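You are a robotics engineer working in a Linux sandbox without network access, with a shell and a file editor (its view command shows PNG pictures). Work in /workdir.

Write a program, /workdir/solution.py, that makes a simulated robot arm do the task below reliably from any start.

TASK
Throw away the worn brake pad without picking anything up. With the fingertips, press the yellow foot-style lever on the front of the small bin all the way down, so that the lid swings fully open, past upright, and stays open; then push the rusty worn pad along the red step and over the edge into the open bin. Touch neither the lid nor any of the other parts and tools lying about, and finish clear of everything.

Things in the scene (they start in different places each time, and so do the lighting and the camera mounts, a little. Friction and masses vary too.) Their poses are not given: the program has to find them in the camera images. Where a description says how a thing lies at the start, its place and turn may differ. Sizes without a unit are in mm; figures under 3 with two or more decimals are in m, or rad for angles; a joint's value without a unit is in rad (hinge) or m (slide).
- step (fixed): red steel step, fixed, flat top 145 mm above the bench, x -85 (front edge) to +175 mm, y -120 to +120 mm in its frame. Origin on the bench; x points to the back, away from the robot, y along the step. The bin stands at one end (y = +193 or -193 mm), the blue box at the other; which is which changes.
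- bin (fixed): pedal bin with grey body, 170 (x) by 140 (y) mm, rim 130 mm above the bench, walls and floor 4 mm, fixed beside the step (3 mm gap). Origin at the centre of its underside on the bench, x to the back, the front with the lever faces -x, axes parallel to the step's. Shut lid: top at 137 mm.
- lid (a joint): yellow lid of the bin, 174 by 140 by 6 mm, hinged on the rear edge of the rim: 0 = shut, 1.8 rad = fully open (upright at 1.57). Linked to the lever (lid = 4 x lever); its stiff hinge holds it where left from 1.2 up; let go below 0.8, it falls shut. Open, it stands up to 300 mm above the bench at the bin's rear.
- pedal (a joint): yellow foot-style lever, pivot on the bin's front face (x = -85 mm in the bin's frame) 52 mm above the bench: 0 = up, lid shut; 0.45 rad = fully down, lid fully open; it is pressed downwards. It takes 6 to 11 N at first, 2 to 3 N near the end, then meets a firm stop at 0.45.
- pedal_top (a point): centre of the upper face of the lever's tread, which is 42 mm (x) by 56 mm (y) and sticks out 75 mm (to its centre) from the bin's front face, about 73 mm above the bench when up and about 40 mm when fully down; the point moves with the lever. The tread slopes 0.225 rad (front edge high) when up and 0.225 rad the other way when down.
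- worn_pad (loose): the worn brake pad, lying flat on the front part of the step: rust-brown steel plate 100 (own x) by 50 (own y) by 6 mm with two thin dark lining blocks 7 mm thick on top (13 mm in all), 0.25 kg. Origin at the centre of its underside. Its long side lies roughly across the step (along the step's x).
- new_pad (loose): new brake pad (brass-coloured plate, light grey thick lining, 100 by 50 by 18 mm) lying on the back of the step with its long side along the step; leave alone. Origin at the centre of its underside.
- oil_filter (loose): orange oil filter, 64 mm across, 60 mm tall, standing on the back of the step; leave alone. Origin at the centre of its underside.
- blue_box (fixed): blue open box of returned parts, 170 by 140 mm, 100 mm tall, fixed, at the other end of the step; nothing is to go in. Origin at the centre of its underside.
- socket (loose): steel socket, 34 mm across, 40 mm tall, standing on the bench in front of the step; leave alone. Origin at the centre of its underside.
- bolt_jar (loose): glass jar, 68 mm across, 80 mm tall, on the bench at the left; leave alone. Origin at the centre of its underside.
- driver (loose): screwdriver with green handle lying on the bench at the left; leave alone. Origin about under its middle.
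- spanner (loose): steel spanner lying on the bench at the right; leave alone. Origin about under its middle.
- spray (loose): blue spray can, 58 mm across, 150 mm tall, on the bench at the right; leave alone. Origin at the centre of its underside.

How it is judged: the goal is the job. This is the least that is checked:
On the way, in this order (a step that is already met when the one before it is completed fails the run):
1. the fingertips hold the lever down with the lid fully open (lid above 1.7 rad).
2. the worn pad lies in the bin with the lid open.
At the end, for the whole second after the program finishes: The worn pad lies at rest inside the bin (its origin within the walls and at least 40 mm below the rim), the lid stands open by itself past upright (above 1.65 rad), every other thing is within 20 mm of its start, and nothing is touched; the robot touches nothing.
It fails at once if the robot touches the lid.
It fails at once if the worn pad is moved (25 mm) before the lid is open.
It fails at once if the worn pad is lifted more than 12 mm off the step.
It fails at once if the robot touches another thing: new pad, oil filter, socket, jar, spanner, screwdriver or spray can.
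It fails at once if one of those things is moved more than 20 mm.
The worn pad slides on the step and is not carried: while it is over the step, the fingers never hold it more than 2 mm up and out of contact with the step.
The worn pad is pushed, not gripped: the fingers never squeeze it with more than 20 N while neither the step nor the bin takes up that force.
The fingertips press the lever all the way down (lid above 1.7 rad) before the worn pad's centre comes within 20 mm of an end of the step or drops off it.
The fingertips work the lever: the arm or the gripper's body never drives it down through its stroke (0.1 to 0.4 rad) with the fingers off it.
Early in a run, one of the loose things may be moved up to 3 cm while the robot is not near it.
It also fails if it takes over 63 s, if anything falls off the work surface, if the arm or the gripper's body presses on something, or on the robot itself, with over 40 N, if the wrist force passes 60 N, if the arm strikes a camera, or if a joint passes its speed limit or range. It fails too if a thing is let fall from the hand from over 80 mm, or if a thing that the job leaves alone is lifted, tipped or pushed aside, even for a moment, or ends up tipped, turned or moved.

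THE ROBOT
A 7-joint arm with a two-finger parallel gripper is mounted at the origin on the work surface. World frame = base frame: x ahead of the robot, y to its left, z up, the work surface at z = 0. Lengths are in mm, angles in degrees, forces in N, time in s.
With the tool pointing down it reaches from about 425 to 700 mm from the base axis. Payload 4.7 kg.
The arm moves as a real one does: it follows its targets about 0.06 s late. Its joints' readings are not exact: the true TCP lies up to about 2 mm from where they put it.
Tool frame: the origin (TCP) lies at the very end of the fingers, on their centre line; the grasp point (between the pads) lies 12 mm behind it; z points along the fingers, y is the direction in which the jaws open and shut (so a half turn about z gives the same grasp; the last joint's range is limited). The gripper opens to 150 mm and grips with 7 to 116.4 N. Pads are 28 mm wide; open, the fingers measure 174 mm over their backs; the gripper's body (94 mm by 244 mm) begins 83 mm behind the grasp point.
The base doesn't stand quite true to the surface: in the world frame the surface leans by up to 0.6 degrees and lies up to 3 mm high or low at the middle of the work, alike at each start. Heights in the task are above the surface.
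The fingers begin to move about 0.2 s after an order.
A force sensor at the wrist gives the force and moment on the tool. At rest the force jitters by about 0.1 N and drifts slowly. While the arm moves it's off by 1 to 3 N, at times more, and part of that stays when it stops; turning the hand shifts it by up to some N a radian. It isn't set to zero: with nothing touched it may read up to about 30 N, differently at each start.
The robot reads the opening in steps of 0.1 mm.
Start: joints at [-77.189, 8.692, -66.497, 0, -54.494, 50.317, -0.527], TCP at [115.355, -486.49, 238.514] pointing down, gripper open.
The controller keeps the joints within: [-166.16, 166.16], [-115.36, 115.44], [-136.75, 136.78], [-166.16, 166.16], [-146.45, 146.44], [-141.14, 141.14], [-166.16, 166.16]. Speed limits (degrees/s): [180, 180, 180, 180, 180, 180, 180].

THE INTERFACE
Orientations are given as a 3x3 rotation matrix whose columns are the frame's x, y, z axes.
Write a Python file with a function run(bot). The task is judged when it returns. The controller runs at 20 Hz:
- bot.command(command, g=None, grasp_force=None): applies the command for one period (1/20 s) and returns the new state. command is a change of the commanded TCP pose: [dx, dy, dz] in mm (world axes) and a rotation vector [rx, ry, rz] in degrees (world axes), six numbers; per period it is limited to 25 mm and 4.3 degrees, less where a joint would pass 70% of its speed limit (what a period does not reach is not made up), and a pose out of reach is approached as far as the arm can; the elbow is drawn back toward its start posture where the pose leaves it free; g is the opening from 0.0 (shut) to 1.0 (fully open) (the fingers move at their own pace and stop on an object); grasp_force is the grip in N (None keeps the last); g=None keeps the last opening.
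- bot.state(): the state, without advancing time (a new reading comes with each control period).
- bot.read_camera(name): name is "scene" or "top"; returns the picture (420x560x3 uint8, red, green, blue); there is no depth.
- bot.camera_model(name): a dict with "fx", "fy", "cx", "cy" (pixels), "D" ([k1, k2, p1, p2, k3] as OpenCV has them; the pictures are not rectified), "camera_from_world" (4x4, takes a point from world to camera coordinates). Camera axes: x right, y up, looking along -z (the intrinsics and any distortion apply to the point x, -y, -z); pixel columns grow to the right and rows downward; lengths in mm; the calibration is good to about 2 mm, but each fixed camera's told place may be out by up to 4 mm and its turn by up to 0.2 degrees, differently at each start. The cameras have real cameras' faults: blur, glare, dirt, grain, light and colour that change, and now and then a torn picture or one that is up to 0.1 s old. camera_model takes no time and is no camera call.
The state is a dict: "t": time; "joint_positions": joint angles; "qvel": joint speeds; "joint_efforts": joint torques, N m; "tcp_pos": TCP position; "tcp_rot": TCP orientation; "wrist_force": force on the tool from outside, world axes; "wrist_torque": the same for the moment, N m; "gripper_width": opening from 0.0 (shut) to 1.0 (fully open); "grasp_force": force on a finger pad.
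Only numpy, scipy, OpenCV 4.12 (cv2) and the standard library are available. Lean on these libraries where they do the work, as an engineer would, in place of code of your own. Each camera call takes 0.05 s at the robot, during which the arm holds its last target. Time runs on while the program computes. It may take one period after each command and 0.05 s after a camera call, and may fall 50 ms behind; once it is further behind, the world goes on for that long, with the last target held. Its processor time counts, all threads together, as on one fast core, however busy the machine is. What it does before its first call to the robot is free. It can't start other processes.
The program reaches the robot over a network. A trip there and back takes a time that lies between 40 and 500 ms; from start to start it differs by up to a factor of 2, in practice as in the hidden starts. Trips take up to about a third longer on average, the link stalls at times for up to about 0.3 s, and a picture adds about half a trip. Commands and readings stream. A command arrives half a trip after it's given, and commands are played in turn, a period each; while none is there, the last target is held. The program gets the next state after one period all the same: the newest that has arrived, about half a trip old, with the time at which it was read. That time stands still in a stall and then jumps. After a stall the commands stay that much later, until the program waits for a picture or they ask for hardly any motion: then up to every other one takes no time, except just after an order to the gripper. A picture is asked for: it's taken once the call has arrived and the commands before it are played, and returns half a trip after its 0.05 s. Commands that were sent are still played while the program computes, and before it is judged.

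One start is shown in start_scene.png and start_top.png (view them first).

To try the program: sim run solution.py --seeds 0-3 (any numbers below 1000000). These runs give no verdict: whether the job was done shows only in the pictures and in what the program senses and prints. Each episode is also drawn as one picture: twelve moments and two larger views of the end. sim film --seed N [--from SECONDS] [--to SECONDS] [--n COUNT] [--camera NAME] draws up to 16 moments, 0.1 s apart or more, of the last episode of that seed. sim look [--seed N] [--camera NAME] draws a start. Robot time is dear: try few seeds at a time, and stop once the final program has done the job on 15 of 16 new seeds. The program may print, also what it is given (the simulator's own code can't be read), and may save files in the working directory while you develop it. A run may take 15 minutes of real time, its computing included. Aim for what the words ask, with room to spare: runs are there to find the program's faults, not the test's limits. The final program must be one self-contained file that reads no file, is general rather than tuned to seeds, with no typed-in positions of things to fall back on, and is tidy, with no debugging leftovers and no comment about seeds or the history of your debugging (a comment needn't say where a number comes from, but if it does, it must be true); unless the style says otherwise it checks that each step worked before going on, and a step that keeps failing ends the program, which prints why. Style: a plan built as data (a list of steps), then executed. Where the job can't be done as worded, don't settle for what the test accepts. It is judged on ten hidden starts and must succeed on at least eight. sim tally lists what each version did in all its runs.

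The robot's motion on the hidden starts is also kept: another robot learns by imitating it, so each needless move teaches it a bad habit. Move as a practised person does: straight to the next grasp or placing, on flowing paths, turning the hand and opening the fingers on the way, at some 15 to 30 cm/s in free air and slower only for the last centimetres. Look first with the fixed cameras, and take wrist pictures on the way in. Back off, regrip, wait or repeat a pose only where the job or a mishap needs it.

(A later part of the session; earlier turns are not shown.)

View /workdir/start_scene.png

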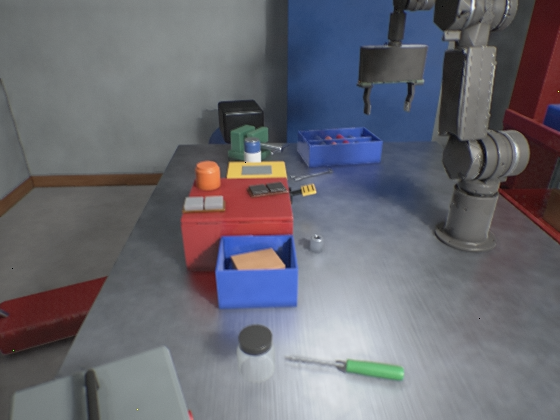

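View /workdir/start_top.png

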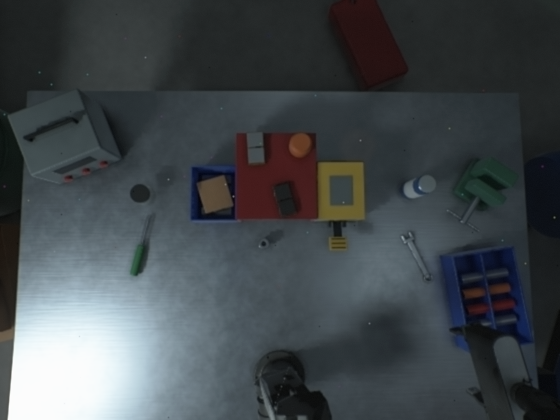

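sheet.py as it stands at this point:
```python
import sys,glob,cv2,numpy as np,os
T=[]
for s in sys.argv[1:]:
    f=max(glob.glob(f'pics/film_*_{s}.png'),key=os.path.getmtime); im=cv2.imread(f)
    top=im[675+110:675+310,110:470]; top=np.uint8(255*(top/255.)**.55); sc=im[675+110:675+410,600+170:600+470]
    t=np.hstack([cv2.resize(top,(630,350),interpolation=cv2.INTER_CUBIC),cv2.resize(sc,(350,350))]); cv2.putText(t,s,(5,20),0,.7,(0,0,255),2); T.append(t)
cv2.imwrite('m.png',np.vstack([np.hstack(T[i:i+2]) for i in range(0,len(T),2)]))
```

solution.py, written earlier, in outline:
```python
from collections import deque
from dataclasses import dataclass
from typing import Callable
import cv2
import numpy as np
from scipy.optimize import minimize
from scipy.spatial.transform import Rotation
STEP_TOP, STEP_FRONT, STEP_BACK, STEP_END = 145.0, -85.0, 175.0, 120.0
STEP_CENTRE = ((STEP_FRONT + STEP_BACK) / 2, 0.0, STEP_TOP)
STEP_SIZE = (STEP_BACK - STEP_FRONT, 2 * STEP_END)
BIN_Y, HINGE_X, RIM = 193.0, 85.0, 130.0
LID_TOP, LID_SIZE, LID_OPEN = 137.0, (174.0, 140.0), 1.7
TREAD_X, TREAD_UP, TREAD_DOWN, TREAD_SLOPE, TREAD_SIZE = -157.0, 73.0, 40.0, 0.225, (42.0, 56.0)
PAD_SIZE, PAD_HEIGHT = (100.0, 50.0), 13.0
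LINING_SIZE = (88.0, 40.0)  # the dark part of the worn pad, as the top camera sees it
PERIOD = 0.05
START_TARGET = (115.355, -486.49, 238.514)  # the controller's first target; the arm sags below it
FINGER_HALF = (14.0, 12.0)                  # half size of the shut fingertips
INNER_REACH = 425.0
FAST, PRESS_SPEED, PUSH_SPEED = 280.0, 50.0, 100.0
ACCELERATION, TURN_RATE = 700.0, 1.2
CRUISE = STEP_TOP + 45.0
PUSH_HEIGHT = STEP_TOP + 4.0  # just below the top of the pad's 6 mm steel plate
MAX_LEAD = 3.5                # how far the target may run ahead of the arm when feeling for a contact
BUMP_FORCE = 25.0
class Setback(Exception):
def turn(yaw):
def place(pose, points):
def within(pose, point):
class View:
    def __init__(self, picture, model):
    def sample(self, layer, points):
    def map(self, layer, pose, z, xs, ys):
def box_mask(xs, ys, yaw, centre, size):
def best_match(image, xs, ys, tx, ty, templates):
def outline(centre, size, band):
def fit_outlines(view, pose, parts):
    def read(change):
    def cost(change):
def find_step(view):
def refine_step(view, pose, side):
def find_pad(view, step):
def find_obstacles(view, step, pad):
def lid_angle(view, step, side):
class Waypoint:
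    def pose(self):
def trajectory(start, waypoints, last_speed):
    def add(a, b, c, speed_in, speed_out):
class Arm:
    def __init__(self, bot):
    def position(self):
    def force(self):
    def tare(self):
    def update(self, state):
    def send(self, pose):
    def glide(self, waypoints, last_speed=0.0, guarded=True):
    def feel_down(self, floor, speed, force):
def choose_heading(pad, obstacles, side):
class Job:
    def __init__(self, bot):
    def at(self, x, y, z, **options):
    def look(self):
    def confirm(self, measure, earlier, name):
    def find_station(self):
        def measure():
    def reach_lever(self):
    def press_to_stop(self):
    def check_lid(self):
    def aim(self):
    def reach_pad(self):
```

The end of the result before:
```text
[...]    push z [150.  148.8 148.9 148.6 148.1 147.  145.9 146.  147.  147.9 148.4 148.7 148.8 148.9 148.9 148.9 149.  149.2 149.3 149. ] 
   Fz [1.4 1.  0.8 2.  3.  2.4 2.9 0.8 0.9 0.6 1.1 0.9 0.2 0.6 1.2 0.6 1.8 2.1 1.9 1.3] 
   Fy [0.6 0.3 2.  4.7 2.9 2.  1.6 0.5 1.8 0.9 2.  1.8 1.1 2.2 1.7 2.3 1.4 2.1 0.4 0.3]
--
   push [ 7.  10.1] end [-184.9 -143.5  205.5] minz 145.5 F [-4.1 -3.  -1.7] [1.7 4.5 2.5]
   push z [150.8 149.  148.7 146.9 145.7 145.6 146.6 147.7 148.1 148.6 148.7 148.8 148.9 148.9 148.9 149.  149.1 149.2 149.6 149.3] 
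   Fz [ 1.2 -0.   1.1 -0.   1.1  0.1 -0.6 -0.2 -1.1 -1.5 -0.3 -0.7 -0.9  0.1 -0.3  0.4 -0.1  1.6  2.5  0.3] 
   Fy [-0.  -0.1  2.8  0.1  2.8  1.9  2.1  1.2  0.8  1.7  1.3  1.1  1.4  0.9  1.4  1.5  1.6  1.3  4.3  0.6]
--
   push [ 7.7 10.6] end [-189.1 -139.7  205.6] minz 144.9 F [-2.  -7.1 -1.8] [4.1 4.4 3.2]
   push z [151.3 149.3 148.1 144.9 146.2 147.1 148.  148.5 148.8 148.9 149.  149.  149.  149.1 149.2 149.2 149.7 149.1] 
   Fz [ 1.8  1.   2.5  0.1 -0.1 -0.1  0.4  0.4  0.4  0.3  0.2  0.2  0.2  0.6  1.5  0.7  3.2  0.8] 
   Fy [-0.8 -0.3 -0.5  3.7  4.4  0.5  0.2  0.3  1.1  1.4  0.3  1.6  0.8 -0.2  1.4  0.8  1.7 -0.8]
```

```bash
cd /workdir; for r in 2000-2003 2004-2007; do sim run solution.py --seeds $r | grep -v drawn; done; python3 sheet.py $(seq 2000 2007)
```

View /workdir/m.png

```text
seed 2000: ran (13.24 s, 0.06 s of it while the program computed)
  peaks (forces smoothed over 0.04 s; joint_speed as a share of its limit): {'wrist_N': 25.45, 'joint_speed': 0.29}
  printed:
    Done: the lid stands open and the worn pad has gone over the edge.
seed 2001: ran (11.32 s)
  peaks (forces smoothed over 0.04 s; joint_speed as a share of its limit): {'wrist_N': 32.82, 'joint_speed': 0.26}
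  printed:
    Done: the lid stands open and the worn pad has gone over the edge.
seed 2002: ran (12.18 s)
  peaks (forces smoothed over 0.04 s; joint_speed as a share of its limit): {'wrist_N': 31.78, 'joint_speed': 0.32}
  printed:
    Done: the lid stands open and the worn pad has gone over the edge.
seed 2003: ran (13.14 s)
  peaks (forces smoothed over 0.04 s; joint_speed as a share of its limit): {'wrist_N': 32.81, 'joint_speed': 0.28}
  printed:
    Done: the lid stands open and the worn pad has gone over the edge.
4 run
seed 2004: ran (12.03 s)
  peaks (forces smoothed over 0.04 s; joint_speed as a share of its limit): {'wrist_N': 30.84, 'joint_speed': 0.29}
  printed:
    Done: the lid stands open and the worn pad has gone over the edge.
seed 2005: ran (13.06 s)
  peaks (forces smoothed over 0.04 s; joint_speed as a share of its limit): {'wrist_N': 27.08, 'joint_speed': 0.29}
  printed:
    Done: the lid stands open and the worn pad has gone over the edge.
seed 2006: ran (13.03 s)
  peaks (forces smoothed over 0.04 s; joint_speed as a share of its limit): {'wrist_N': 31.01, 'joint_speed': 0.3}
  printed:
    Done: the lid stands open and the worn pad has gone over the edge.
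seed 2007: ran (13.02 s)
  peaks (forces smoothed over 0.04 s; joint_speed as a share of its limit): {'wrist_N': 30.03, 'joint_speed': 0.27}
  printed:
    Done: the lid stands open and the worn pad has gone over the edge.
4 run
```

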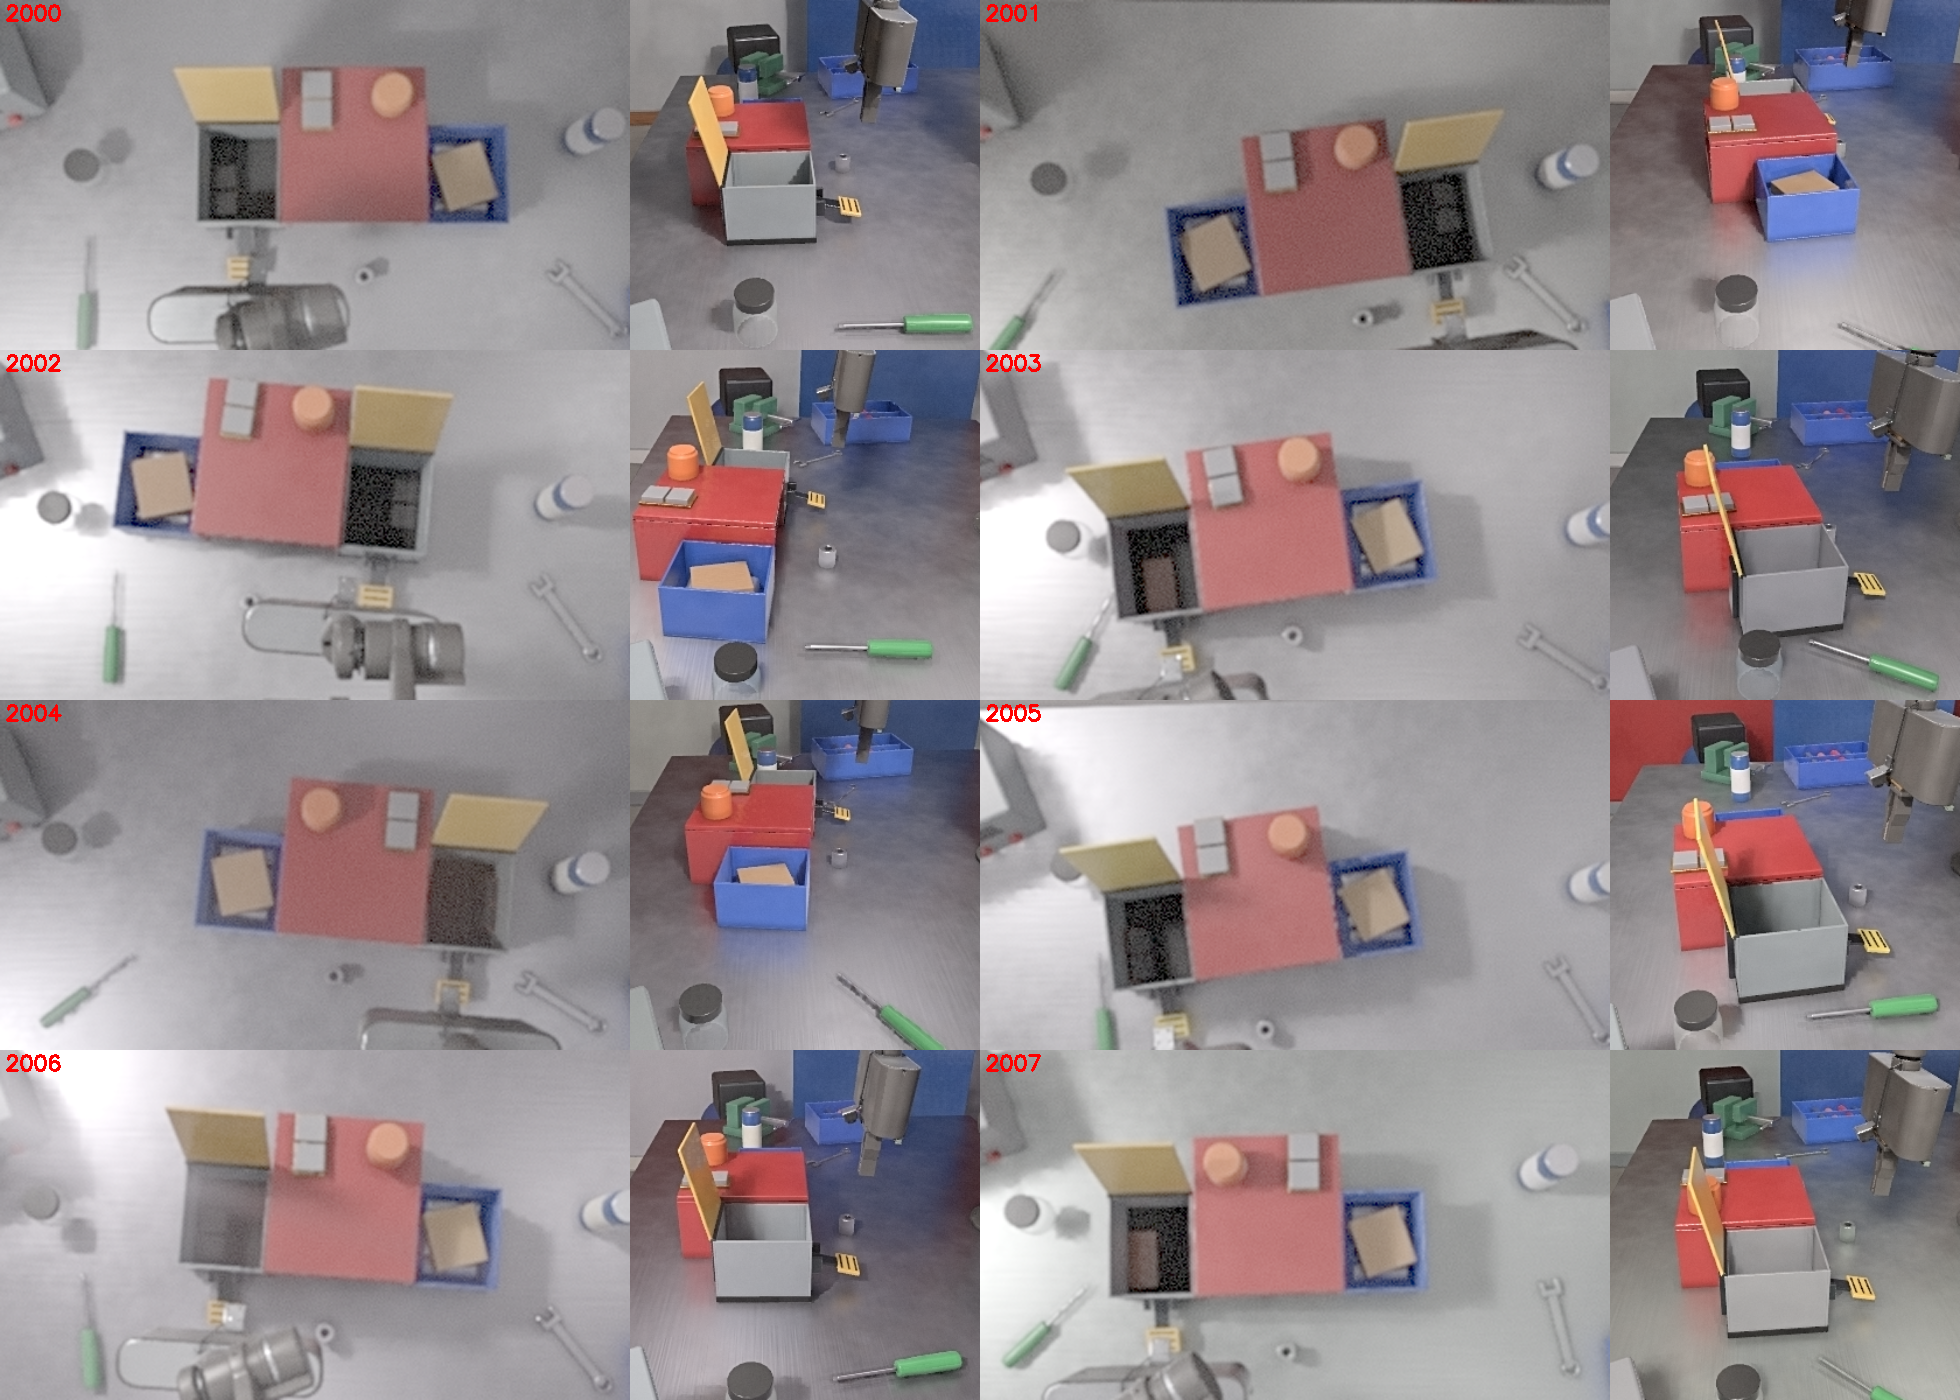

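```bash
cd /workdir; for r in 2008-2011 2012-2015; do sim run solution.py --seeds $r | grep -v drawn; done; python3 sheet.py $(seq 2008 2015); sim tally; sim film --seed 2006 --from 9.9 --to 10.7 --n 9; sim film --seed 2004 --from 8.9 --to 9.7 --n 9
```

View /workdir/m.png

```text
seed 2008: ran (11.62 s)
  peaks (forces smoothed over 0.04 s; joint_speed as a share of its limit): {'wrist_N': 28.5, 'joint_speed': 0.31}
  printed:
    Done: the lid stands open and the worn pad has gone over the edge.
seed 2009: ran (12.57 s)
  peaks (forces smoothed over 0.04 s; joint_speed as a share of its limit): {'wrist_N': 32.88, 'joint_speed': 0.3}
  printed:
    Done: the lid stands open and the worn pad has gone over the edge.
seed 2010: ran (13.24 s)
  peaks (forces smoothed over 0.04 s; joint_speed as a share of its limit): {'wrist_N': 30.12, 'joint_speed': 0.31}
  printed:
    Done: the lid stands open and the worn pad has gone over the edge.
seed 2011: ran (14.52 s)
  peaks (forces smoothed over 0.04 s; joint_speed as a share of its limit): {'wrist_N': 26.92, 'joint_speed': 0.29}
  printed:
    push the worn pad into the bin, try 1: the worn pad is still on the step
    push the worn pad into the bin, try 2: the pictures do not agree on where the worn pad is
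    push the worn pad into the bin, try 3: the pictures do not agree on where the worn pad is
    Stopped: could not push the worn pad into the bin.
4 run
seed 2012: ran (10.72 s)
  peaks (forces smoothed over 0.04 s; joint_speed as a share of its limit): {'wrist_N': 23.13, 'joint_speed': 0.28}
  printed:
    Done: the lid stands open and the worn pad has gone over the edge.
seed 2013: ran (11.82 s)
  peaks (forces smoothed over 0.04 s; joint_speed as a share of its limit): {'wrist_N': 25.57, 'joint_speed': 0.33}
  printed:
    Done: the lid stands open and the worn pad has gone over the edge.
seed 2014: ran (13.68 s)
  peaks (forces smoothed over 0.04 s; joint_speed as a share of its limit): {'wrist_N': 27.12, 'joint_speed': 0.29}
  printed:
    Done: the lid stands open and the worn pad has gone over the edge.
seed 2015: ran (12.47 s)
  peaks (forces smoothed over 0.04 s; joint_speed as a share of its limit): {'wrist_N': 24.12, 'joint_speed': 0.32}
  printed:
    Done: the lid stands open and the worn pad has gone over the edge.
4 run
version 1, capture.py: 1 runs, on seeds 0; peak wrist force 4 N, highest fall 0 mm, largest shift of a thing to be left alone 0 mm
version 2, probe.py: 1 runs, on seeds 2; peak wrist force 28 N, highest fall 57 mm, largest shift of a thing to be left alone 0 mm
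version 3, dev.py: 1 runs, on seeds 5; peak wrist force 27 N, highest fall 84 mm, largest shift of a thing to be left alone 0 mm
version 4, dev.py: 4 runs, on seeds 11-12,163,177; peak wrist force 33 N, highest fall 79 mm, largest shift of a thing to be left alone 0 mm
version 5, dev.py: 4 runs, on seeds 200-203; peak wrist force 30 N, highest fall 87 mm, largest shift of a thing to be left alone 0 mm
version 6, dev.py: 1 runs, on seeds 204; peak wrist force 32 N, highest fall 74 mm, largest shift of a thing to be left alone 0 mm
version 7, solution.py: 8 runs, on seeds 1000-1007; peak wrist force 33 N, highest fall 90 mm, largest shift of a thing to be left alone 0 mm
version 8, dev.py: 1 runs, on seeds 1006; peak wrist force 31 N, highest fall 70 mm, largest shift of a thing to be left alone 0 mm
version 9, dev.py: 3 runs, on seeds 12,163,1006; peak wrist force 33 N, highest fall 90 mm, largest shift of a thing to be left alone 0 mm
version 10, solution.py as it stands: 16 runs, on seeds 2000-2015; peak wrist force 33 N, highest fall 93 mm, largest shift of a thing to be left alone 0 mm
picture: /workdir/pics/part_2_2006.png
picture: /workdir/pics/part_3_2004.png
```

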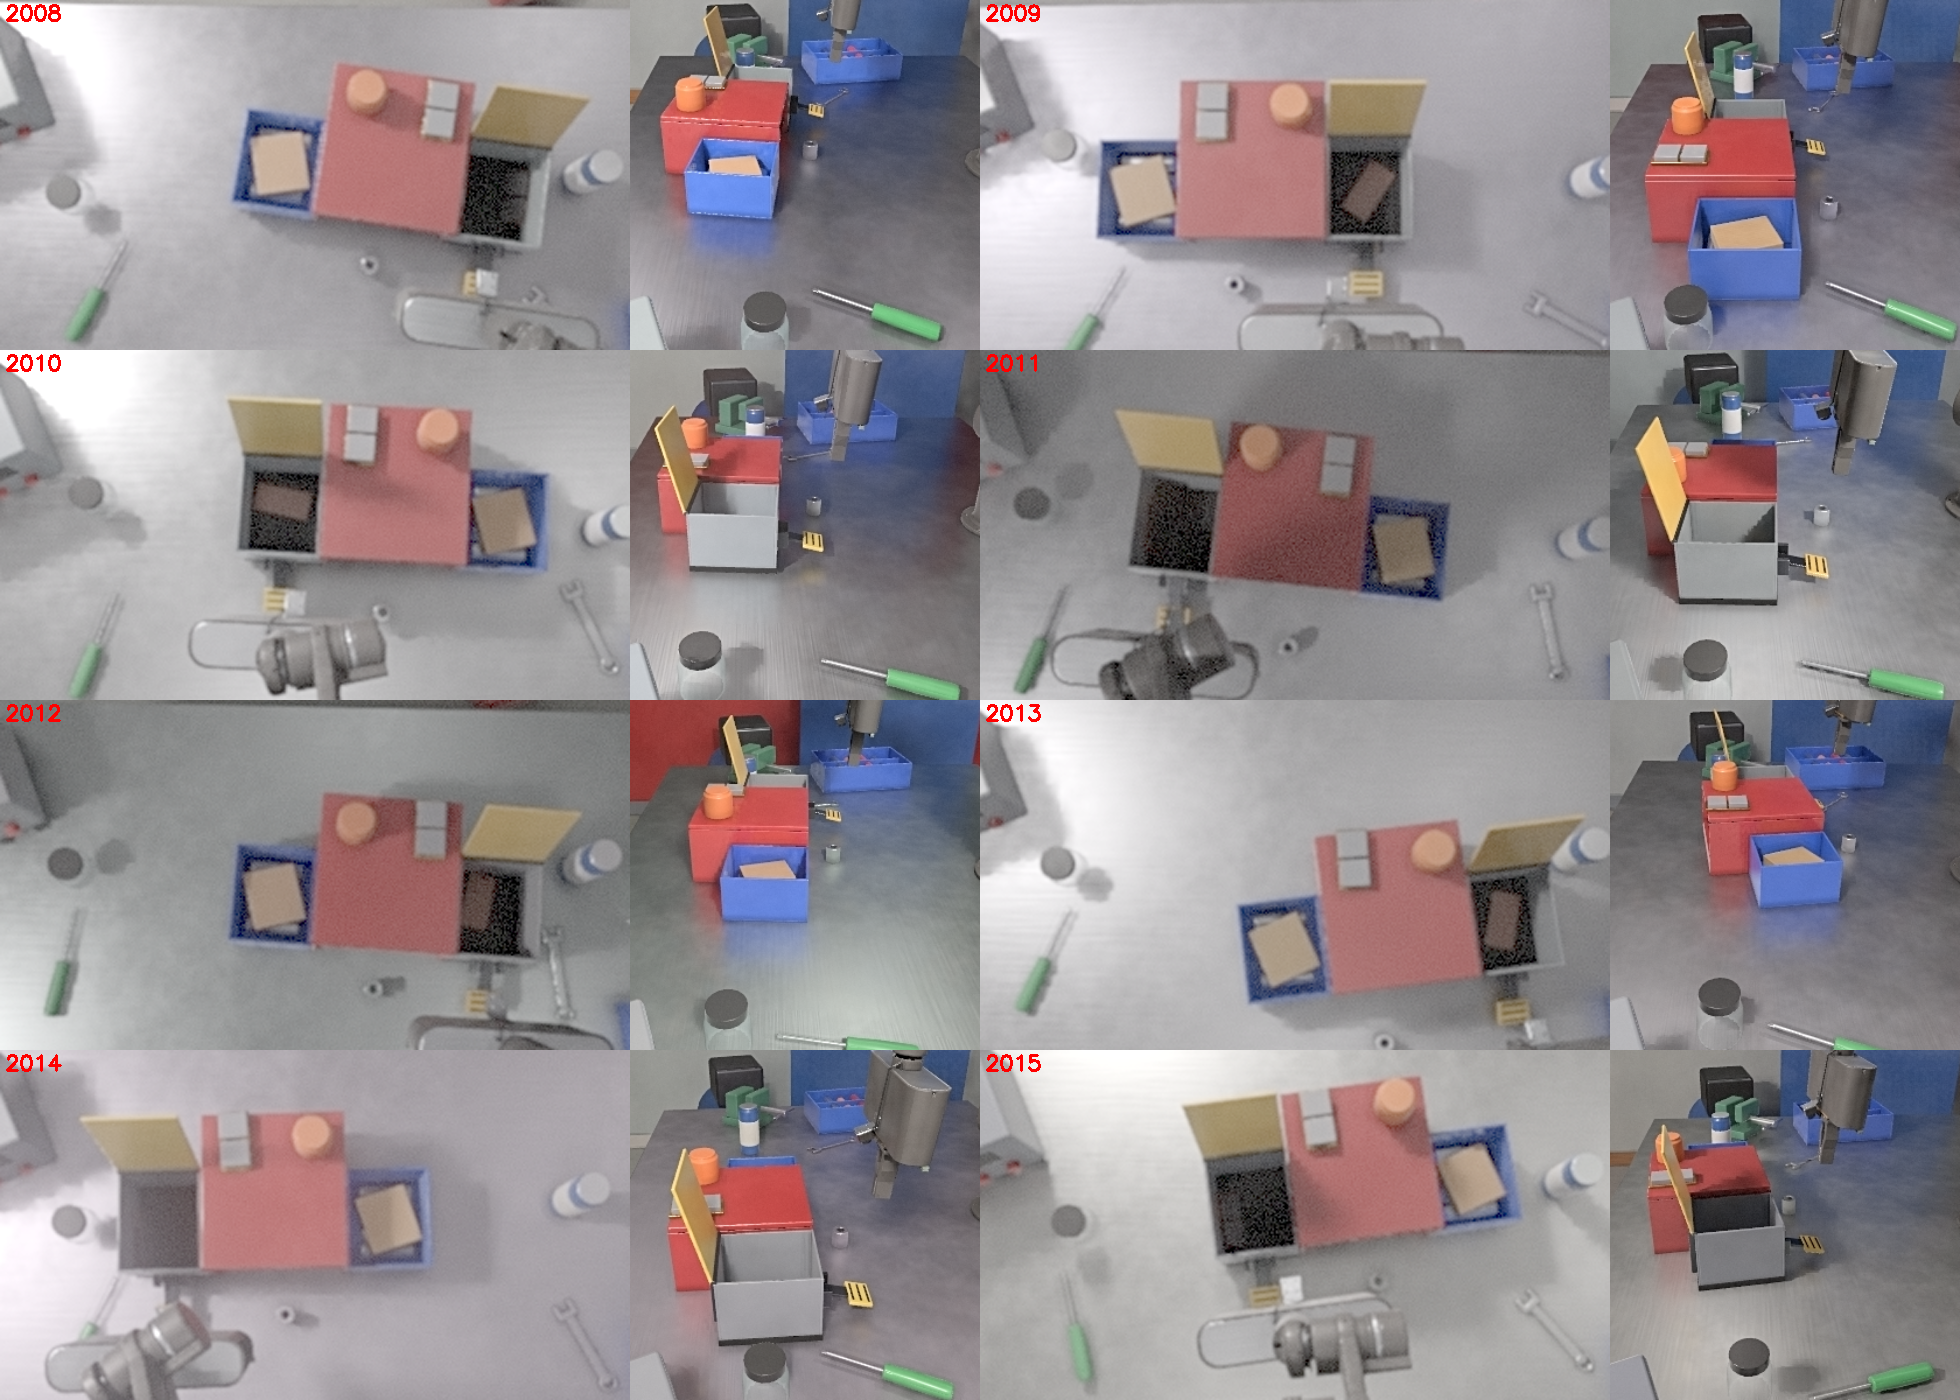

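```bash
cd /workdir; cat > fall2d.py <<'E'
import numpy as np
# vectorised planar model: pad section tipping off the step into the bin (mm, s, unit mass)
def sim(V,MU,W=25.,stop=120.):
    n=len(V); g=9810.; I=(2*W)**2/12+10; k=4e5; c=500.; dt=4e-5
    p=np.c_[np.full(n,112.),np.full(n,150.-.01)]; v=np.c_[V,0*V]; th=np.zeros(n); w=np.zeros(n); fx=p[:,0]-W
    C=np.array([[-W,-5],[W,-5],[-W,1],[W,1],[-W+5,8],[W-5,8]]); boxes=[(0,120,-50,145),(123,127,-50,130),(259,300,-50,130),(100,300,-50,4)]
    z0=np.full(n,np.nan); best=np.zeros(n); t=0; s0=np.zeros(n); s1=np.zeros(n)
    while t<25/V.min()+.6:
        t+=dt; cs,sn=np.cos(th),np.sin(th); F=np.c_[0*V,0*V-g]; T=0*V; touch=np.zeros(n,bool); fx=np.minimum(fx+V*dt,stop)
        def con(r,nx,nz,d,vx=0):
            nonlocal T,touch
            m=d>0
            if not m.any(): return
            ux,uz=v[:,0]-w*r[1]-vx,v[:,1]+w*r[0]; N=np.where(m,np.maximum(k*d-c*(ux*nx+uz*nz),0),0); ft=-MU*N*np.tanh((-ux*nz+uz*nx)/3)
            a,b=N*nx-ft*nz,N*nz+ft*nx; F[:,0]+=a;F[:,1]+=b;T=T+r[0]*b-r[1]*a; touch|=m
        for i,q in enumerate(C):
            r=(cs*q[0]-sn*q[1],sn*q[0]+cs*q[1]); x,z=p[:,0]+r[0],p[:,1]+r[1]
            for x0,x1,_,z1 in boxes:
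                ins=(x>x0)&(x<x1)&(z<z1)
                if ins.any():
                    D=np.array([x-x0,x1-x,z1-z]); j=D.argmin(0); con(r,np.array([-1,1,0])[j],np.array([0,0,1])[j],np.where(ins,D.min(0),0))
            if i in(0,2): con(r,1,0,np.where(z>149,fx-x,0),V)
        for e in((120,145),(127,130)):
            r=(e[0]-p[:,0],e[1]-p[:,1]); a,b=cs*r[0]+sn*r[1],-sn*r[0]+cs*r[1]
            con(r,-sn,cs,np.where((abs(a)<W)&(b<-4),b+5,0))
        v+=F*dt; w+=T/I*dt; p+=v*dt; th+=w*dt
        z0=np.where(touch,np.nan,np.where(np.isnan(z0),p[:,1],z0)); f=np.nan_to_num(z0-p[:,1]); u=f>best; best[u]=f[u]; s0[u]=z0[u]; s1[u]=np.degrees(th[u])
    return best,s0,s1
Vs=[20,35,50,75,100,150,200,280]; Ms=[.3,.45,.6,.8,1.]
V,M=[a.ravel().astype(float) for a in np.meshgrid(Vs,Ms,indexing='ij')]
for a in sim(V,M): print(np.c_[Vs,a.reshape(len(Vs),-1).round()])
E
time python3 fall2d.py; (cat solution.py; echo "TOUCH=False"; cat wrap.txt) > dev.py; echo "# 2011" >> dev.py; sim run dev.py --seeds 2011; sim tally | tail -2; python3 - <<'E'
from solution import *
import pickle
L,P,m,st,side=pickle.load(open('data/run14.pkl','rb'));T=[]
for tag,t,p in P[1:6]:
    v=View(p,m); xs=np.arange(190,-110,-1.);ys=np.arange(150,-150,-1.)
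    r=v.map(v.red,st,155,xs,ys); T.append(np.vstack([cv2.convertScaleAbs(v.map(np.ascontiguousarray(p[...,::-1]),st,155,xs,ys),alpha=2),cv2.cvtColor(np.uint8(r/r.max()*255),cv2.COLOR_GRAY2BGR)]))
cv2.imwrite('m.png',np.hstack(T))
E
```

View /workdir/m.png

View /workdir/pics/part_2_2006.png

```text
[[ 20. 109. 110. 110. 109. 116.]
 [ 35. 108. 108. 108. 109. 116.]
 [ 50. 109. 109. 109. 117. 118.]
 [ 75. 110. 111. 119. 116.  58.]
 [100. 111. 112. 118. 118.  86.]
 [150. 119. 117. 117. 110. 109.]
 [200. 117. 117. 114. 110. 112.]
 [280. 111. 110. 109. 112. 115.]]
[[ 20. 138. 139. 139. 137. 145.]
 [ 35. 137. 137. 137. 138. 143.]
 [ 50. 139. 138. 138. 146. 142.]
 [ 75. 140. 140. 148. 145.  84.]
 [100. 140. 141. 147. 144. 135.]
 [150. 148. 147. 145. 137. 137.]
 [200. 146. 145. 139. 137. 141.]
 [280. 139. 139. 138. 141. 145.]]
[[  20.  -97. -106. -108.  -99.  -86.]
 [  35.  -83.  -86.  -86.  -84. -113.]
 [  50.  -75.  -76.  -78.  -82. -136.]
 [  75.  -70.  -68.  -62. -101. -119.]
 [ 100.  -67.  -66.  -74. -120. -120.]
 [ 150.  -66.  -77. -100. -134. -114.]
 [ 200.  -91. -107. -126. -116.  -97.]
 [ 280. -104. -104. -101.  -93.  -76.]]
seed 2011: ran (15.0 s, 0.11 s of it while the program computed)
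  peaks (forces smoothed over 0.04 s; joint_speed as a share of its limit): {'wrist_N': 28.67, 'joint_speed': 0.28}
  printed:
    push the worn pad into the bin, try 1: the worn pad is still on the step
    push the worn pad into the bin, try 2: the pictures do not agree on where the worn pad is
    push the worn pad into the bin, try 3: the pictures do not agree on where the worn pad is
    Stopped: could not push the worn pad into the bin.
    log 14
seed 2011 drawn, picture: /workdir/pics/film_41_2011.png
1 run
version 10, solution.py as it stands: 16 runs, on seeds 2000-2015; peak wrist force 33 N, highest fall 93 mm, largest shift of a thing to be left alone 0 mm
version 11, dev.py: 1 runs, on seeds 2011; peak wrist force 29 N, highest fall 76 mm, largest shift of a thing to be left alone 0 mm

real	0m27.006s
user	0m27.214s
sys	0m0.024s
```

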